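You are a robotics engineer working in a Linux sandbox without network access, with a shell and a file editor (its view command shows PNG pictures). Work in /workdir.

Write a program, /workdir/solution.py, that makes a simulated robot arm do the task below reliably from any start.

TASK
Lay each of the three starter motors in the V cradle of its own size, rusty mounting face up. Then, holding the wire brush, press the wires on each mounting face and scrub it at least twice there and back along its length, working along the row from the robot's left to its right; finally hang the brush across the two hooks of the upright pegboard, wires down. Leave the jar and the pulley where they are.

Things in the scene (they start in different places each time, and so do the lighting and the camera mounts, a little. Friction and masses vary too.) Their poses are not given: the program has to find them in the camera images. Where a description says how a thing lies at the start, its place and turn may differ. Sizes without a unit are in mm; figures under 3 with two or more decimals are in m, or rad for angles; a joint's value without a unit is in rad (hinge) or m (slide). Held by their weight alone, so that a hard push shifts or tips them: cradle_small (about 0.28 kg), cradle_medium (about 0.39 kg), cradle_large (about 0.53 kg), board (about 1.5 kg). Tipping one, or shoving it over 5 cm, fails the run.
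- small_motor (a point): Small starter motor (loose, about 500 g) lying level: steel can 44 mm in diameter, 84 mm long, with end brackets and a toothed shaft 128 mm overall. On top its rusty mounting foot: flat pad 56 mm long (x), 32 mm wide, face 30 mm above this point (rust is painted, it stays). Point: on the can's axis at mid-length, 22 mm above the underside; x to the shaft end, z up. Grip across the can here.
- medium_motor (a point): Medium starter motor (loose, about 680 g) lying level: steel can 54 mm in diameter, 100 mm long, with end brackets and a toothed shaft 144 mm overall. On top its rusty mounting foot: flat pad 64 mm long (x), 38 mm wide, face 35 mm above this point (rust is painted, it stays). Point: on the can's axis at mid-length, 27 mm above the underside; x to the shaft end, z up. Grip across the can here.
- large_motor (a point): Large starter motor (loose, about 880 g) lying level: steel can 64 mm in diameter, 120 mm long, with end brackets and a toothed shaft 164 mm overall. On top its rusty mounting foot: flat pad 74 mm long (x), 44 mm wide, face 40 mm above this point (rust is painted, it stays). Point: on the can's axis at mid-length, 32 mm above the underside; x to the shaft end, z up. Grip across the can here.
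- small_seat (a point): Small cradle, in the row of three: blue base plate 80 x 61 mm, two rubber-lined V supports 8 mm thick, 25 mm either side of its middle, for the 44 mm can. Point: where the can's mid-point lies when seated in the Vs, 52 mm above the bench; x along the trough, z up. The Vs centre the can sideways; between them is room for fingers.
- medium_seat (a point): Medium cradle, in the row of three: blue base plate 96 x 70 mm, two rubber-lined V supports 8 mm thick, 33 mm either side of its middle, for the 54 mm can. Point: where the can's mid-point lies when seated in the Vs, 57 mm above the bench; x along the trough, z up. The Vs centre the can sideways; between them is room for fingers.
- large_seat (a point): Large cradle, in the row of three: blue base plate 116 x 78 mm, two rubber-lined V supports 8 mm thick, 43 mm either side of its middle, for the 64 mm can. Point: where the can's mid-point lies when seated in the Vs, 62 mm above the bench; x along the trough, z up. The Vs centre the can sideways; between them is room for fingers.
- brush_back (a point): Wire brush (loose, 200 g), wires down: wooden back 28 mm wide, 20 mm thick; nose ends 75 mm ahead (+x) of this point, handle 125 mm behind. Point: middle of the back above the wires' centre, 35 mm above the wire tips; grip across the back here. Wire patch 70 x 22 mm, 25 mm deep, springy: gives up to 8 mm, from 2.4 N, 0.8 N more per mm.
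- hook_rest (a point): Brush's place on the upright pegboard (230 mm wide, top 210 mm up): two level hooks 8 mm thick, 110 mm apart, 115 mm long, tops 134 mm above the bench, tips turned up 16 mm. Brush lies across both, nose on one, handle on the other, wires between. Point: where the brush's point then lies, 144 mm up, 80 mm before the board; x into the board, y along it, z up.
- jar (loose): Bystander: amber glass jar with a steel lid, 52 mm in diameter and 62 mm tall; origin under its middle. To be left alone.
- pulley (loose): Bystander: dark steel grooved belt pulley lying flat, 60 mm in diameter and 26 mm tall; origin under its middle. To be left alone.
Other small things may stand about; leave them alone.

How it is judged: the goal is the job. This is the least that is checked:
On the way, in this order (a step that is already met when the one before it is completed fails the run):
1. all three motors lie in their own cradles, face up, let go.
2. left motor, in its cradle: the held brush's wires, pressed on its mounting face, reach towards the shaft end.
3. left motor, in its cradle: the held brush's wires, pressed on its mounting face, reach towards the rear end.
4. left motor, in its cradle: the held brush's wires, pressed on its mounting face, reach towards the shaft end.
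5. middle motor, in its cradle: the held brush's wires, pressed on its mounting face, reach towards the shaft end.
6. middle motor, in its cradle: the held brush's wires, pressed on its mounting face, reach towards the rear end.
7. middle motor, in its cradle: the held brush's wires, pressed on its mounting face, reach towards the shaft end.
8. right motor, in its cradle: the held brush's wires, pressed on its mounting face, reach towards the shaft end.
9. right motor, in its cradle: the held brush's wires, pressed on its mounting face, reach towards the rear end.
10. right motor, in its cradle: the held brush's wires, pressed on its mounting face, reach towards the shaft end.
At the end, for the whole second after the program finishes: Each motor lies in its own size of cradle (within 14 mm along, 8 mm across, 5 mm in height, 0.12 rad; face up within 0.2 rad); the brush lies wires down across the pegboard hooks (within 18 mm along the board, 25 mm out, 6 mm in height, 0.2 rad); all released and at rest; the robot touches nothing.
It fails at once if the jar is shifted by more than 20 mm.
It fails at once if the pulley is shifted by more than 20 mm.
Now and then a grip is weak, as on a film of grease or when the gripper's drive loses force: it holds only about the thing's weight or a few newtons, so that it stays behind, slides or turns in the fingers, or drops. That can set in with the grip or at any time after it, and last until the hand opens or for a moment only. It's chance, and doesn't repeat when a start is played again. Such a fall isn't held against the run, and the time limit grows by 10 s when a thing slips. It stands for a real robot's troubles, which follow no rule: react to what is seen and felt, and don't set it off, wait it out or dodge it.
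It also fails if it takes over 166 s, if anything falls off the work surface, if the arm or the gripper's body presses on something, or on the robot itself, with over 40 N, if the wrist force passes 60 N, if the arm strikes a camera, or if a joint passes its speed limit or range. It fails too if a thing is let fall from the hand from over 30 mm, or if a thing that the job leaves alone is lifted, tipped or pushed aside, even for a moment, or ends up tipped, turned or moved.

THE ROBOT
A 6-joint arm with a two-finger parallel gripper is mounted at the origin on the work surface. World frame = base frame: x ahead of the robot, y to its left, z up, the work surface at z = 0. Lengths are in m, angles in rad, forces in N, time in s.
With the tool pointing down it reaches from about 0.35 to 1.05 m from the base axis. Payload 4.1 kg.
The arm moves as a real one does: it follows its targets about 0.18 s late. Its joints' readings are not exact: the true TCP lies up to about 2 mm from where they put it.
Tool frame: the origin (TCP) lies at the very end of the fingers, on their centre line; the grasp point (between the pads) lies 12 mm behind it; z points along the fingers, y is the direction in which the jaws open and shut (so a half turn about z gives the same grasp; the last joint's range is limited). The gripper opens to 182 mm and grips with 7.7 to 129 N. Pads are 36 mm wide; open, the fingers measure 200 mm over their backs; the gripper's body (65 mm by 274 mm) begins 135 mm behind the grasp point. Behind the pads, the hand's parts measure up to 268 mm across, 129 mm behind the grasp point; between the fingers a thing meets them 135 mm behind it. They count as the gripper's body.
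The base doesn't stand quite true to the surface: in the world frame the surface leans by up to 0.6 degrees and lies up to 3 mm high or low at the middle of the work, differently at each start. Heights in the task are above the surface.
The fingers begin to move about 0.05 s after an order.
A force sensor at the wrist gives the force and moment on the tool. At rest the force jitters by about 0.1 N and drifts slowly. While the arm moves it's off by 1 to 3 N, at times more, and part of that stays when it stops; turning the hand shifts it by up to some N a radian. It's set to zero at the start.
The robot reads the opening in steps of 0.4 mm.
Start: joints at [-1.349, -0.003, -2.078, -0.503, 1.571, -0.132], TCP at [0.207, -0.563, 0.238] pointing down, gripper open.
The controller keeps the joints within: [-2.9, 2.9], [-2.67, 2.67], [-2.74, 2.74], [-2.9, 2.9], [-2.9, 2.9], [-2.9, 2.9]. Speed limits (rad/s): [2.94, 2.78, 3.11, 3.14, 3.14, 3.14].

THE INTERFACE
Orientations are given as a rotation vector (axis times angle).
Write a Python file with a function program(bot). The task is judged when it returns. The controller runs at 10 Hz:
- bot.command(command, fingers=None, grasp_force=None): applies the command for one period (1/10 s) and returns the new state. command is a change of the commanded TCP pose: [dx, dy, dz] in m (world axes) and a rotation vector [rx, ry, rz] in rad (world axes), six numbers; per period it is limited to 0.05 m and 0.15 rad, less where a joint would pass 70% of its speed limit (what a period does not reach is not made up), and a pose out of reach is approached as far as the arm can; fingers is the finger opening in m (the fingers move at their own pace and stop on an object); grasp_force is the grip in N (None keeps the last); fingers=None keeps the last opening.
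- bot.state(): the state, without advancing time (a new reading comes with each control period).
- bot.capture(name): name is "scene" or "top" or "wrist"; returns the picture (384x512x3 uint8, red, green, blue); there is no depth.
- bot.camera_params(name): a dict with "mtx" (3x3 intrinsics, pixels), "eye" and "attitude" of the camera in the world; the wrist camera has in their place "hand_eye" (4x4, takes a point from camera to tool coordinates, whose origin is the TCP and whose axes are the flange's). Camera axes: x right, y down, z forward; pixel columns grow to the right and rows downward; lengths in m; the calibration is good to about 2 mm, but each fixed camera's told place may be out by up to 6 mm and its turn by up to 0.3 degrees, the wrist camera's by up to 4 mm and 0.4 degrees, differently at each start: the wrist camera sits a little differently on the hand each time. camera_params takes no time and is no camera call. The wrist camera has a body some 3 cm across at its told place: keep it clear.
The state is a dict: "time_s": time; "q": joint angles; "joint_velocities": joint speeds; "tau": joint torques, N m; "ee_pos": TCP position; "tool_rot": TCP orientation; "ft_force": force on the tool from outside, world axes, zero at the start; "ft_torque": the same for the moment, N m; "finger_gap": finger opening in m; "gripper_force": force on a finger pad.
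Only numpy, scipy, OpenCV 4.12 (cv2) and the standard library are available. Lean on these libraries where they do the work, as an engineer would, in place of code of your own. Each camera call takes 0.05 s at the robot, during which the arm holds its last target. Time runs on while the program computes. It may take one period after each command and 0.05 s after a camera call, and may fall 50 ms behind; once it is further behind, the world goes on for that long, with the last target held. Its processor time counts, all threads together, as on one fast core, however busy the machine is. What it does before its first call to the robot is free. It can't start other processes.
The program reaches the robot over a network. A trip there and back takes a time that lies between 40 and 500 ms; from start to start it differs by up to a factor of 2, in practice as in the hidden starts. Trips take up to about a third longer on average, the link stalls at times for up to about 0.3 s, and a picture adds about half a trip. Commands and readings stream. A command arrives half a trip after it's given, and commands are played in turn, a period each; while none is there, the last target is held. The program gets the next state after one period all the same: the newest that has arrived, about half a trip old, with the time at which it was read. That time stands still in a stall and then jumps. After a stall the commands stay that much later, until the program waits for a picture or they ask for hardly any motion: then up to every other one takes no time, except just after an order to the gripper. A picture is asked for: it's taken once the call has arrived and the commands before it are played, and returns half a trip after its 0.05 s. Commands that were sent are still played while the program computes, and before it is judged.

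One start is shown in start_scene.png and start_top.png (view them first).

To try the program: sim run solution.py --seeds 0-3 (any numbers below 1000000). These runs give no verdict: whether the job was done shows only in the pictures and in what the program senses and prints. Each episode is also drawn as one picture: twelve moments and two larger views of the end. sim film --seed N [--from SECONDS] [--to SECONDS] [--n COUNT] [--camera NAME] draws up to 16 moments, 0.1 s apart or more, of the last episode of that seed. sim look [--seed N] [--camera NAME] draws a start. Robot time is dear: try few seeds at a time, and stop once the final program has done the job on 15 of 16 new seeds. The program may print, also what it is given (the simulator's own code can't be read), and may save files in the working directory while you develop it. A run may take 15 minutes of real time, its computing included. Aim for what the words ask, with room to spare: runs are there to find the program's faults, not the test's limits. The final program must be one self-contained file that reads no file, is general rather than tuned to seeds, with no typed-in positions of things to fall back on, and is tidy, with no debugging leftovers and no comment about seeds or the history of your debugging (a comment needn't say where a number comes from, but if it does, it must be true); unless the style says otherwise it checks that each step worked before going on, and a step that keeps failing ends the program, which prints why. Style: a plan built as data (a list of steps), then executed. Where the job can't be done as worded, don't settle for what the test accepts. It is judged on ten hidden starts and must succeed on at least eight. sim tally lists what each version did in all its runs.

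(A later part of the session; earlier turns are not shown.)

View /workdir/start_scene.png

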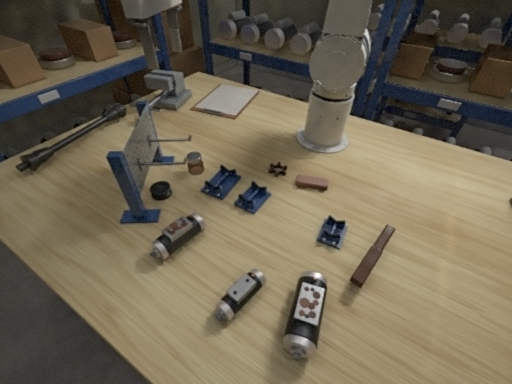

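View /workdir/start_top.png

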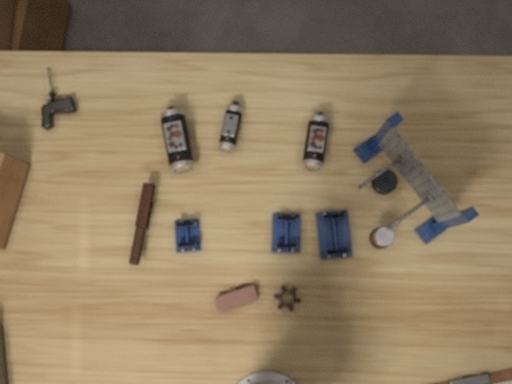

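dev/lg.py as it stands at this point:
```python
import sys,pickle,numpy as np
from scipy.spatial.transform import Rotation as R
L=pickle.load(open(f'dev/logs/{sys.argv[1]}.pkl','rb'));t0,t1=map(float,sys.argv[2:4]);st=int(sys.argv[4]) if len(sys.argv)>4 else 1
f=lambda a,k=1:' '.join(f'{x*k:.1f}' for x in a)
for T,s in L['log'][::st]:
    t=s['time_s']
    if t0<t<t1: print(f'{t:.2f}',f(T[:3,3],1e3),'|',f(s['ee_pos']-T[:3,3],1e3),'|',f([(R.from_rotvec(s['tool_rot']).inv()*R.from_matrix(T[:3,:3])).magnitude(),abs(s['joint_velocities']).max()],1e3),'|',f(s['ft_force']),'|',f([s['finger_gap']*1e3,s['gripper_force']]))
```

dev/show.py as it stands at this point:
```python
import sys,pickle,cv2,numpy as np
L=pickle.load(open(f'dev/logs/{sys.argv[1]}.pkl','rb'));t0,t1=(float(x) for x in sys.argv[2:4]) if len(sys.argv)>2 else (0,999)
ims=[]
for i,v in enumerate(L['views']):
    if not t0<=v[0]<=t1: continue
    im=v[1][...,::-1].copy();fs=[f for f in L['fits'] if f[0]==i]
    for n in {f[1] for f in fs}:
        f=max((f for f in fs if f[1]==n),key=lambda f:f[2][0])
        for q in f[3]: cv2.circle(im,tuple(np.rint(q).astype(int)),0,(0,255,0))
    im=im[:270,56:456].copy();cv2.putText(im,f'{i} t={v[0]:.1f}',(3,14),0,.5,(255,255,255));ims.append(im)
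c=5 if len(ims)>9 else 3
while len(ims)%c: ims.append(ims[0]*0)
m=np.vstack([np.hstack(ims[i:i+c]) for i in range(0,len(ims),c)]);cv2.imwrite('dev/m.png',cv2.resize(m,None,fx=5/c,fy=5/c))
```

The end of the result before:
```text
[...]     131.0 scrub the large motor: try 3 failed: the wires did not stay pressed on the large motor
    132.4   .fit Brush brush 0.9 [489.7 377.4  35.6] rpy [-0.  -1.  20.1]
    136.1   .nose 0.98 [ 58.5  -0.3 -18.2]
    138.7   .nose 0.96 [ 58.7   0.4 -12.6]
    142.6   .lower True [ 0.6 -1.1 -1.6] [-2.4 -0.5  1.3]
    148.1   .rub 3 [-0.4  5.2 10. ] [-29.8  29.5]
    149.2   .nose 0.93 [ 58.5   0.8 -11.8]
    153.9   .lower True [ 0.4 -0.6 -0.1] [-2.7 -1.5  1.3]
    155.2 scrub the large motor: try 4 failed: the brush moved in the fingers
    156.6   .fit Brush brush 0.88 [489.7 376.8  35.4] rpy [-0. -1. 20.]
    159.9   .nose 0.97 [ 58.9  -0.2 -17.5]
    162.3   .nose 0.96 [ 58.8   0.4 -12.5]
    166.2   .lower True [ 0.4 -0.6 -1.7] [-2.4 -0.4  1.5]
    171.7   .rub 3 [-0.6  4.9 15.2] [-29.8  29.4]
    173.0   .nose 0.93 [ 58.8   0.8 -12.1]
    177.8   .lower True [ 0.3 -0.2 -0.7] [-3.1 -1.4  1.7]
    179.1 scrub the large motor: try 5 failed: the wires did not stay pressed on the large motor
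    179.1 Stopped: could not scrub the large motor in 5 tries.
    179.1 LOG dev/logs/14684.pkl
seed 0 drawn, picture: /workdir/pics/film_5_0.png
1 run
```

```bash
cd /workdir; python3 dev/lg.py 14684 69.5 75.8;echo; python3 dev/lg.py 14684 79 81; python3 dev/show.py 14684 60 101
```

View /workdir/dev/m.png

```text
69.51 453.0 149.7 124.2 | 0.3 -0.9 2.3 | 1.7 20.7 | -1.8 -0.5 -2.1 | 27.7 30.0
69.61 453.0 149.7 123.6 | 0.3 -1.0 2.3 | 1.7 21.0 | -1.8 -0.5 -2.1 | 27.7 30.0
69.70 453.0 149.7 123.0 | 0.3 -1.0 2.4 | 1.7 23.7 | -1.5 -0.6 -2.1 | 27.7 30.0
69.80 453.0 149.7 122.4 | 0.3 -1.0 2.4 | 1.7 24.6 | -1.6 -0.5 -2.2 | 27.7 30.0
69.90 453.0 149.7 121.8 | 0.3 -1.0 2.4 | 1.7 23.4 | -1.3 -0.5 -1.7 | 27.7 30.0
70.01 453.0 149.7 121.2 | 0.5 -0.9 2.5 | 2.2 24.0 | -2.1 -0.4 1.4 | 27.7 30.0
70.11 453.0 149.6 120.8 | 0.6 -0.8 2.4 | 2.3 23.9 | -2.2 -0.2 1.5 | 27.7 30.0
70.21 453.0 149.6 120.4 | 0.6 -0.8 2.2 | 2.3 21.4 | -1.8 -0.7 2.0 | 27.7 30.0
70.30 453.0 149.6 120.2 | 0.6 -0.8 2.0 | 2.3 17.3 | -1.7 -0.8 2.5 | 27.7 30.0
70.40 453.0 149.6 120.0 | 0.6 -0.8 1.8 | 2.3 16.1 | -1.4 -0.6 3.1 | 27.7 30.0
70.49 464.7 148.0 119.9 | -11.2 0.8 1.5 | 2.3 11.1 | -0.9 -0.4 3.4 | 27.7 30.0
70.61 474.7 146.5 119.9 | -21.2 2.3 0.9 | 1.9 44.7 | -0.8 -0.6 4.5 | 27.7 30.0
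70.71 481.4 145.6 120.1 | -27.8 3.2 -2.9 | 6.1 181.1 | -5.7 -0.3 5.5 | 27.7 30.0
70.80 483.7 145.3 120.5 | -24.0 4.1 -4.7 | 10.7 209.2 | -4.4 -0.1 8.8 | 27.7 30.0
70.90 481.4 145.6 121.5 | -12.9 3.3 -5.5 | 10.8 157.6 | -2.6 -0.1 6.9 | 27.7 30.0
71.00 474.7 146.5 122.2 | -0.7 1.7 -6.0 | 10.6 72.6 | -3.2 -0.5 6.9 | 27.7 30.0
71.11 464.7 148.0 122.9 | 10.9 0.1 -6.2 | 9.7 2.7 | -2.8 -0.8 6.1 | 27.7 30.0
71.20 453.0 149.6 123.4 | 23.3 -1.5 -5.0 | 7.6 91.0 | -2.6 -0.5 3.7 | 27.7 30.0
71.31 441.2 151.3 123.5 | 32.1 -3.9 -1.4 | 6.9 230.9 | 0.8 0.1 3.3 | 27.7 30.0
71.40 431.2 152.7 123.4 | 32.2 -6.5 -0.7 | 2.6 299.5 | -0.4 -0.5 2.1 | 27.7 30.0
71.50 424.5 153.6 123.2 | 26.7 -6.5 0.4 | 4.1 298.4 | -1.0 -0.8 1.9 | 27.7 30.0
71.60 422.2 153.9 122.9 | 17.5 -4.6 1.2 | 3.3 248.1 | -2.4 -0.5 -1.3 | 27.7 30.0
71.70 424.5 153.6 122.4 | 5.9 -2.3 1.7 | 2.3 169.6 | -2.5 -0.6 -1.9 | 27.7 30.0
71.80 431.2 152.7 121.9 | -5.9 -0.1 2.2 | 2.6 68.8 | -2.9 -0.4 -1.6 | 27.7 30.0
71.91 441.2 151.3 121.4 | -17.0 1.7 2.6 | 2.8 4.0 | -1.3 -0.9 1.5 | 27.7 30.0
72.00 453.0 149.6 121.0 | -29.5 3.2 0.7 | 3.1 128.0 | -2.3 -0.8 2.8 | 27.7 30.0
72.10 464.7 148.0 120.8 | -37.3 5.6 -1.7 | 9.1 248.9 | -4.2 -0.7 4.6 | 27.7 30.0
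72.20 474.7 146.5 121.1 | -34.9 7.1 -1.1 | 8.5 289.9 | -3.1 0.1 4.1 | 27.7 30.0
72.29 481.4 145.6 121.2 | -29.1 6.0 -0.8 | 6.3 280.9 | -2.8 0.3 3.8 | 27.7 30.0
72.39 483.7 145.3 121.3 | -19.3 3.5 -0.7 | 3.8 225.6 | -2.1 -0.7 3.0 | 27.7 30.0
72.50 481.4 145.6 121.2 | -6.6 0.8 -0.3 | 2.0 150.6 | -2.0 -0.5 3.4 | 27.7 30.0
72.60 474.7 146.5 121.2 | 5.7 -1.4 0.1 | 1.5 65.5 | -2.0 -0.7 3.4 | 27.7 30.0
72.70 464.7 148.0 121.2 | 17.1 -3.2 0.3 | 1.6 3.8 | -3.1 -0.1 3.1 | 27.7 30.0
72.81 453.0 149.6 121.1 | 28.9 -4.9 1.7 | 3.2 96.6 | 0.3 -0.7 1.9 | 27.7 30.0
72.90 441.2 151.3 120.8 | 35.7 -7.2 3.0 | 5.4 212.1 | -0.2 -0.2 1.3 | 27.7 30.0
73.00 431.2 152.7 120.3 | 34.4 -8.8 3.0 | 8.6 270.1 | -0.3 -1.3 0.5 | 27.7 30.0
73.10 424.5 153.6 119.8 | 28.8 -7.2 3.5 | 8.8 268.2 | -1.0 -0.5 1.8 | 27.7 30.0
73.20 422.2 153.9 119.5 | 20.1 -4.5 4.1 | 9.8 228.6 | -1.6 -0.4 2.0 | 27.7 30.0
73.30 424.5 153.6 119.2 | 7.9 -2.0 3.5 | 7.4 157.4 | -2.1 -0.4 2.1 | 27.7 30.0
73.40 431.2 152.7 119.0 | -4.7 0.2 2.9 | 5.9 65.9 | -2.0 -1.1 2.8 | 27.7 30.0
73.50 441.2 151.3 118.8 | -16.0 1.9 2.6 | 5.2 2.3 | -1.4 -0.6 3.9 | 27.7 30.0
73.61 453.0 149.6 118.9 | -28.6 3.5 0.1 | 1.6 127.6 | -2.1 -0.8 4.9 | 27.7 30.0
73.71 464.7 148.0 119.2 | -36.7 5.8 -2.8 | 8.7 234.0 | -4.2 -1.1 8.0 | 27.7 30.0
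73.80 474.7 146.5 120.1 | -38.2 7.4 -4.2 | 12.2 253.0 | -4.2 0.3 7.5 | 27.7 30.0
73.90 481.4 145.6 120.9 | -33.7 7.3 -4.9 | 12.7 249.8 | -3.4 -0.6 7.3 | 27.7 30.0
74.00 483.7 145.3 121.7 | -25.3 6.3 -5.4 | 12.9 207.3 | -2.7 -0.2 6.8 | 27.7 30.0
74.10 481.4 145.6 122.4 | -13.6 4.9 -5.1 | 11.7 156.9 | -2.5 -0.3 6.5 | 27.7 30.0
74.20 474.7 146.5 123.0 | -0.8 3.3 -4.6 | 9.9 76.7 | -2.7 -0.6 5.1 | 27.7 30.0
74.31 464.7 148.0 123.3 | 11.1 1.7 -4.1 | 8.6 2.4 | -2.5 -0.8 3.7 | 27.7 30.0
74.38 453.0 149.6 123.4 | 23.3 0.1 -3.1 | 7.4 73.4 | -3.1 -1.1 2.6 | 27.7 30.0
74.38 441.2 151.3 123.2 | 35.0 -1.5 -3.0 | 7.4 73.4 | -3.1 -1.1 2.6 | 27.7 30.0
74.60 431.2 152.7 123.2 | 31.7 -4.9 1.0 | 2.4 243.9 | -2.4 -0.8 -2.0 | 27.7 30.0
74.71 424.5 153.6 122.7 | 30.6 -7.0 1.6 | 4.0 142.3 | -1.5 -0.1 -2.1 | 27.7 30.0
74.80 422.2 153.9 122.2 | 26.7 -7.2 2.2 | 6.6 193.1 | -1.4 -0.6 -2.2 | 27.7 30.0
74.89 424.5 153.6 121.7 | 15.3 -5.1 2.3 | 5.5 223.5 | -1.6 -0.5 -1.1 | 27.7 30.0
75.00 431.2 152.7 121.2 | -0.8 -1.7 2.8 | 3.5 165.3 | -2.2 -0.4 -1.2 | 27.7 30.0
75.11 441.2 151.3 120.7 | -16.0 1.2 3.2 | 3.3 48.8 | -2.1 -0.1 1.1 | 27.7 30.0
75.21 453.0 149.6 120.3 | -28.6 3.2 3.4 | 2.9 15.8 | -1.6 -1.1 1.9 | 27.7 30.0
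75.30 453.0 149.6 120.0 | -29.6 3.1 0.9 | 4.1 143.4 | -2.3 -0.5 3.1 | 27.7 30.0
75.41 453.0 149.6 119.9 | -23.8 4.1 -1.3 | 9.0 264.5 | -4.5 0.8 5.4 | 27.7 30.0
75.50 453.0 149.6 120.3 | -12.5 4.0 -1.0 | 8.2 252.8 | -1.8 -0.1 5.0 | 27.7 30.0
75.60 453.0 149.6 123.2 | -4.3 2.3 -3.8 | 5.5 94.9 | -2.0 0.1 4.9 | 27.7 30.0
75.70 453.0 149.6 130.1 | -2.1 0.8 -10.8 | 3.6 26.5 | -2.7 0.1 4.3 | 27.7 30.0

79.21 489.6 378.1 42.0 | -0.1 -0.3 32.2 | 3.6 123.7 | -2.6 -0.7 -3.5 | 27.7 30.0
79.31 489.6 378.1 39.5 | 0.5 0.0 33.1 | 0.6 169.4 | -2.1 -1.4 -1.4 | 27.7 30.0
79.40 489.6 378.1 39.5 | 2.3 1.1 29.9 | 7.6 250.0 | -1.7 -1.2 -0.3 | 27.7 30.0
79.46 489.6 378.1 39.5 | 2.1 0.9 24.2 | 7.1 255.9 | -1.9 -0.7 -1.1 | 27.7 30.0
79.60 489.6 378.1 39.5 | -0.4 -0.5 8.0 | 0.7 190.6 | -2.5 -0.9 -3.0 | 27.7 30.0
79.69 489.6 378.1 39.5 | -1.1 -0.9 2.1 | 2.7 102.0 | -2.1 -1.0 -2.9 | 28.1 8.0
79.79 489.6 378.1 39.5 | -0.7 -0.7 0.4 | 1.4 40.5 | -2.2 -1.4 -2.0 | 28.1 8.0
79.90 489.6 378.1 39.5 | 0.1 -0.3 0.9 | 1.4 17.6 | -2.2 -0.8 -0.3 | 28.1 8.0
80.01 489.6 378.1 36.0 | 0.2 -0.2 4.5 | 1.9 3.0 | -2.1 -1.3 -0.4 | 28.1 8.0
80.10 489.6 378.1 33.4 | 0.2 -0.2 7.1 | 1.9 2.9 | -2.3 -1.3 0.1 | 28.1 8.0
80.21 489.6 378.1 31.4 | 0.2 -0.2 9.1 | 1.9 6.0 | -2.2 -1.2 0.0 | 28.1 8.0
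80.29 489.6 378.1 29.9 | 0.2 -0.2 10.6 | 1.9 8.2 | -2.2 -1.4 -0.5 | 28.1 8.0
80.40 489.6 378.1 28.8 | 1.1 0.3 11.1 | 4.6 62.7 | -1.5 -1.9 1.1 | 28.1 8.0
80.51 489.6 378.1 29.8 | 0.7 0.1 6.8 | 3.3 73.8 | -2.2 -0.8 0.8 | 28.1 8.0
80.60 489.6 378.1 29.8 | -0.2 -0.4 3.7 | 1.1 57.2 | -2.4 -0.4 0.2 | 28.1 8.0
80.70 489.6 378.1 29.8 | -0.3 -0.4 1.5 | 0.6 40.4 | -2.3 -0.6 0.5 | 28.1 8.0
80.80 489.6 378.1 29.8 | -0.2 -0.4 0.3 | 0.7 21.8 | -1.9 -0.5 0.8 | 28.1 8.0
80.91 489.6 378.1 29.8 | -0.3 -0.4 0.1 | 0.5 3.4 | -2.1 -1.1 0.3 | 35.0 0.0
```

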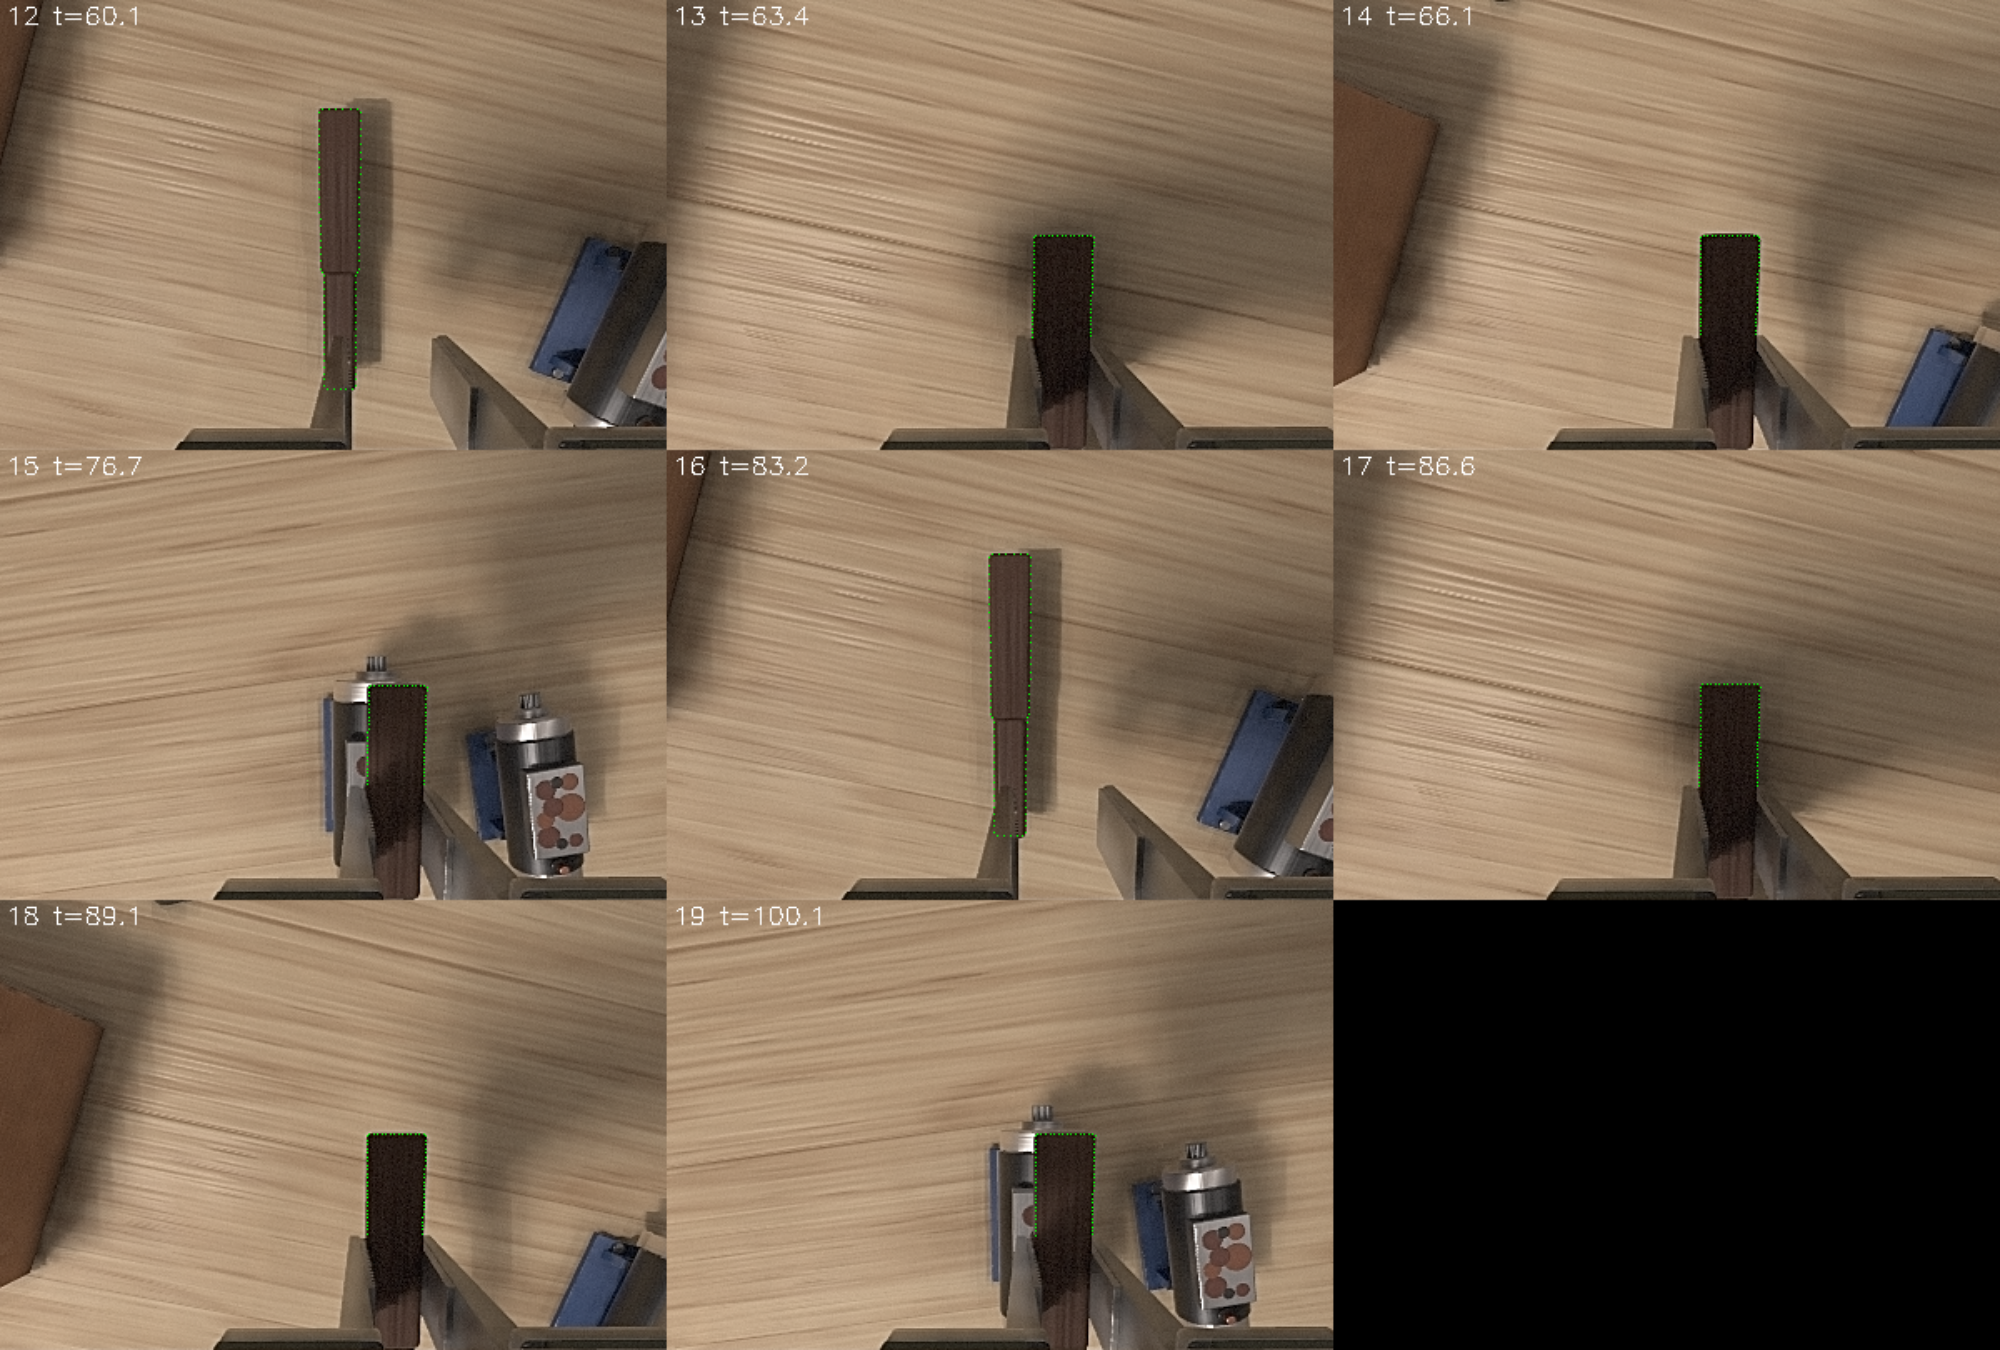

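```bash
cd /workdir; cat > dev/jt.py <<'E'
import sys,pickle,numpy as np,cv2
L=pickle.load(open(f'dev/logs/{sys.argv[1]}.pkl','rb'))['log']
def ik(T):
    z=T[:3,2];W=T[:3,3]-.3155*z;q1=np.arctan2(W[1],W[0])-np.arcsin(.0787/np.hypot(*W[:2]));P=np.array([[np.cos(q1),np.sin(q1),0],[0,0,1]]);l=(P@z)[::-1]*(-1,1);l/=np.linalg.norm(l)
    J=P@W-.2227*l-(0,.3116);a,b=.4483,.4265;e=np.arccos((J@J-a*a-b*b)/2/a/b);q2=np.arctan2(*J)-np.arctan2(b*np.sin(e),a+b*np.cos(e));return [q1,q2,-e,np.arctan2(*l)-q2-e]
t=np.array([s['time_s'] for _,s in L]);qc=np.array([ik(T) for T,_ in L]);q=np.array([s['q'][:4] for _,s in L]);zc=np.array([T[2,3] for T,_ in L]);z=np.array([s['ee_pos'][2] for _,s in L]);F=np.array([s['ft_force'][2] for _,s in L])
cols=[]
for t0 in map(float,sys.argv[2:]):
    k=np.where((t>t0)&(t<t0+8))[0];rows=[]
    for a,b,sc in [(qc[:,j],q[:,j],s) for j,s in ((1,1000),(2,2500),(3,1500))]+[(zc,z,15000),(F*0+F[k[0]],F,8)]:
        im=np.full((260,660,3),255,'u1');m=np.median(a[k]);cv2.line(im,(0,259),(660,259),(0,0,0))
        for y,c in ((a,(255,0,0)),(b,(0,0,255))): cv2.polylines(im,[np.c_[np.arange(len(k))*8,130-(y[k]-m)*sc].astype('i4')],0,c,1,cv2.LINE_AA)
        rows.append(im)
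    cols.append(np.vstack(rows))
cv2.imwrite('dev/m.png',np.hstack(cols))
E
python3 dev/jt.py 14684 69 117.3 165.2
```

View /workdir/dev/m.png

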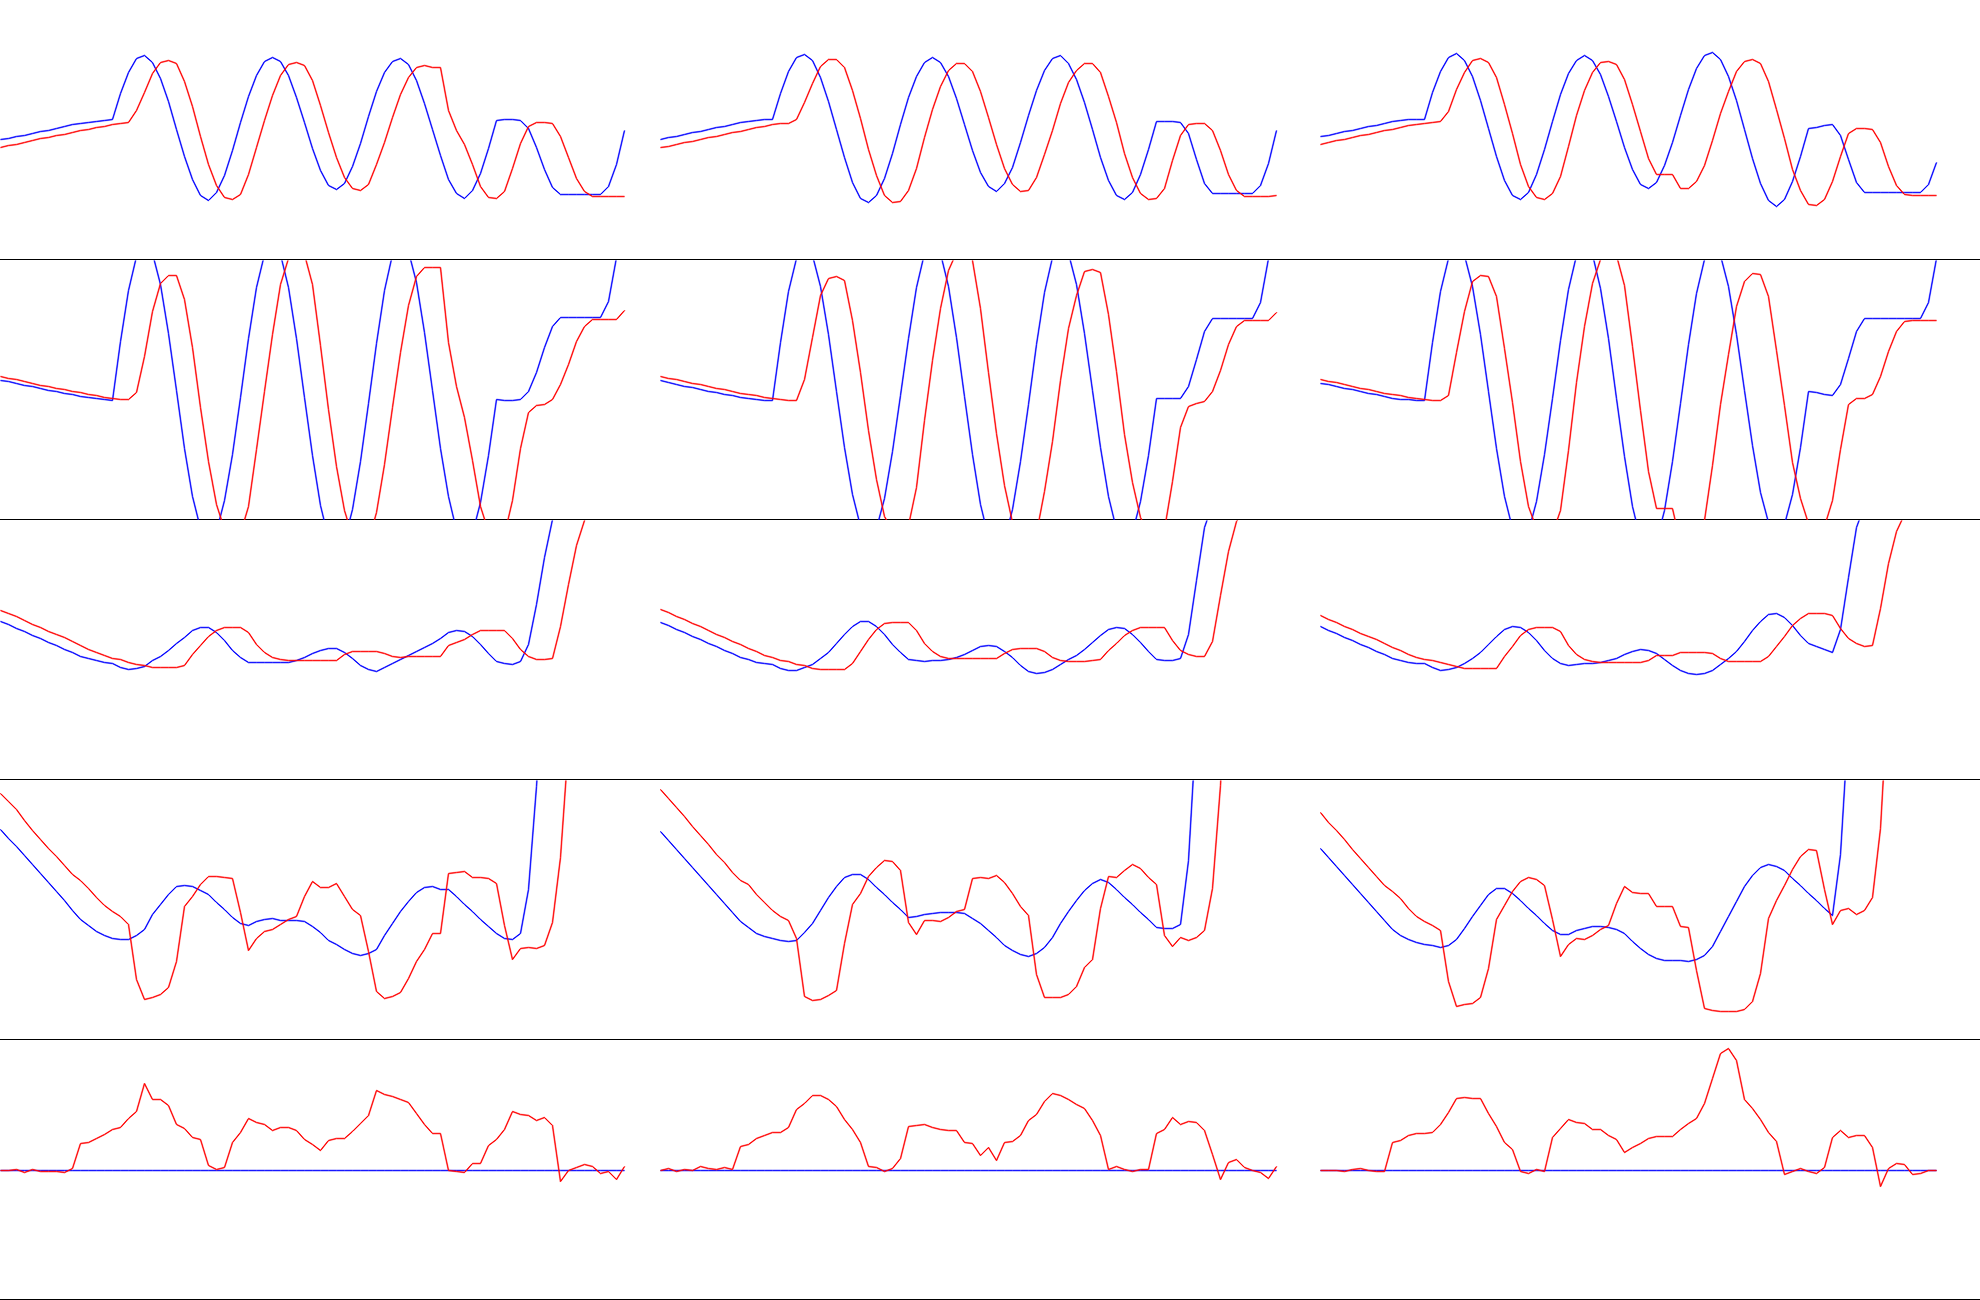

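```bash
cd /workdir; python3 - <<'E'
import pickle,numpy as np
np.set_printoptions(precision=4,suppress=True)
def go(L,wins):
    t=np.array([s['time_s'] for _,s in L]);c=np.array([T[:3,3] for T,_ in L]);p=np.array([s['ee_pos'] for _,s in L]);v=np.gradient(p[:,0])*10
    for a,b in wins:
        k=np.where((t>a)&(t<b))[0];n=np.arange(len(t))
        lag=min(np.arange(1,6,.1),key=lambda l:np.std(np.interp(k-l,n,c[:,0])-p[k,0]));e=p[k,2]-np.interp(k-lag,n,c[:,2]);x=p[k,0]-p[k,0].mean()
        for A in (np.c_[k*0+1e-3,v[k],x],np.c_[k*0+1e-3,v[k],x,np.tanh(v[k]/.02)*1e-3]):
            w=np.linalg.lstsq(A,e,rcond=None)[0];print(round(lag,1),w,'rms',round(e.std()*1e3,2),round((e-A@w).std()*1e3,2),round(np.ptp(e-A@w)*1e3,1),end='  ||  ')
        print()
go(pickle.load(open('dev/logs/14684.pkl','rb'))['log'],[(70.6,74.3),(94.1,98.9),(118.9,123.7),(143.2,148)])
go(pickle.load(open('dev/ex3.pkl','rb'))[0],[(49.6,51.9)])
E
python3 dev/lg.py 14684 54.8 56.6
```

```text
3.2 [-0.4933 -0.0189 -0.0176] rms 2.09 1.46 5.1  ||  3.2 [-0.4187  0.0017 -0.0102 -1.9073] rms 2.09 1.31 5.8  ||  
3.2 [-0.1375 -0.0216 -0.0117] rms 1.86 0.84 3.8  ||  3.2 [-0.1118 -0.0031 -0.0049 -1.6866] rms 1.86 0.64 2.6  ||  
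3.7 [-0.5454 -0.0186 -0.021 ] rms 2.01 1.37 5.5  ||  3.7 [-0.5048  0.0021 -0.0129 -1.9104] rms 2.01 1.21 5.3  ||  
3.2 [-0.5225 -0.0188 -0.0195] rms 1.99 1.32 5.0  ||  3.2 [-0.4813 -0.0005 -0.0131 -1.6804] rms 1.99 1.19 5.3  ||  
2.9 [-1.3181  0.0022  0.0021] rms 0.52 0.51 2.5  ||  2.9 [-1.3223 -0.0025  0.0019  0.3053] rms 0.52 0.5 2.5  ||  
54.85 451.6 150.3 53.2 | 0.1 -0.6 2.9 | 1.3 34.8 | -1.9 -0.7 -9.3 | 63.9 14.6
54.95 451.6 150.3 52.6 | 0.1 -0.4 2.9 | 1.5 31.0 | -2.3 0.1 -9.4 | 63.9 14.6
55.06 451.6 150.3 52.0 | -0.0 0.1 2.8 | 2.0 23.7 | -2.2 -0.3 -9.6 | 63.9 14.6
55.16 451.6 150.3 51.4 | -0.0 0.1 2.8 | 2.0 25.3 | -1.9 -0.7 -9.6 | 63.9 14.6
55.25 451.6 150.3 50.8 | -0.0 0.1 2.8 | 2.0 24.4 | -1.9 -0.2 -9.3 | 63.9 14.6
55.35 451.6 150.3 50.2 | -0.1 0.1 2.8 | 1.9 25.5 | -1.8 -0.4 -9.4 | 63.9 14.6
55.45 451.6 150.3 49.6 | -0.1 0.1 2.8 | 1.9 24.5 | -1.6 -0.3 -9.2 | 63.9 14.6
55.55 451.6 150.3 49.0 | -0.1 0.1 2.8 | 1.9 24.3 | -1.6 -0.4 -9.2 | 63.9 14.6
55.66 451.6 150.3 48.4 | -0.1 0.1 2.7 | 1.9 27.3 | -1.6 -0.7 -9.3 | 63.9 14.6
55.75 451.6 150.3 47.8 | 0.1 0.1 2.9 | 2.3 33.9 | -5.3 -1.5 -1.4 | 63.9 14.6
55.86 451.6 150.3 47.2 | 0.7 0.2 3.4 | 3.7 30.0 | -8.6 -1.8 8.1 | 63.9 14.6
55.95 451.6 150.3 48.2 | 1.2 0.3 2.3 | 5.1 33.3 | -10.1 -2.3 13.6 | 63.9 14.6
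56.06 451.6 150.3 48.2 | 1.9 0.4 2.2 | 6.7 34.2 | -12.1 -2.6 20.7 | 63.9 14.6
56.16 451.6 150.3 48.2 | 2.2 0.4 2.1 | 7.6 3.7 | -13.8 -1.7 25.0 | 63.9 14.6
56.26 451.6 150.3 48.2 | 2.1 0.4 2.0 | 7.3 6.5 | -2.1 -0.7 -0.7 | 73.0 0.0
56.35 451.6 150.3 48.2 | 2.1 0.4 2.0 | 7.3 3.1 | -1.9 -0.4 -0.5 | 76.3 0.0
56.46 451.6 150.3 52.7 | 2.1 0.4 -2.5 | 7.3 2.3 | -1.7 -0.4 -0.1 | 77.0 0.0
56.56 451.6 150.3 64.4 | 2.1 0.4 -14.2 | 7.3 3.2 | -1.7 -0.6 0.1 | 77.0 0.0
```

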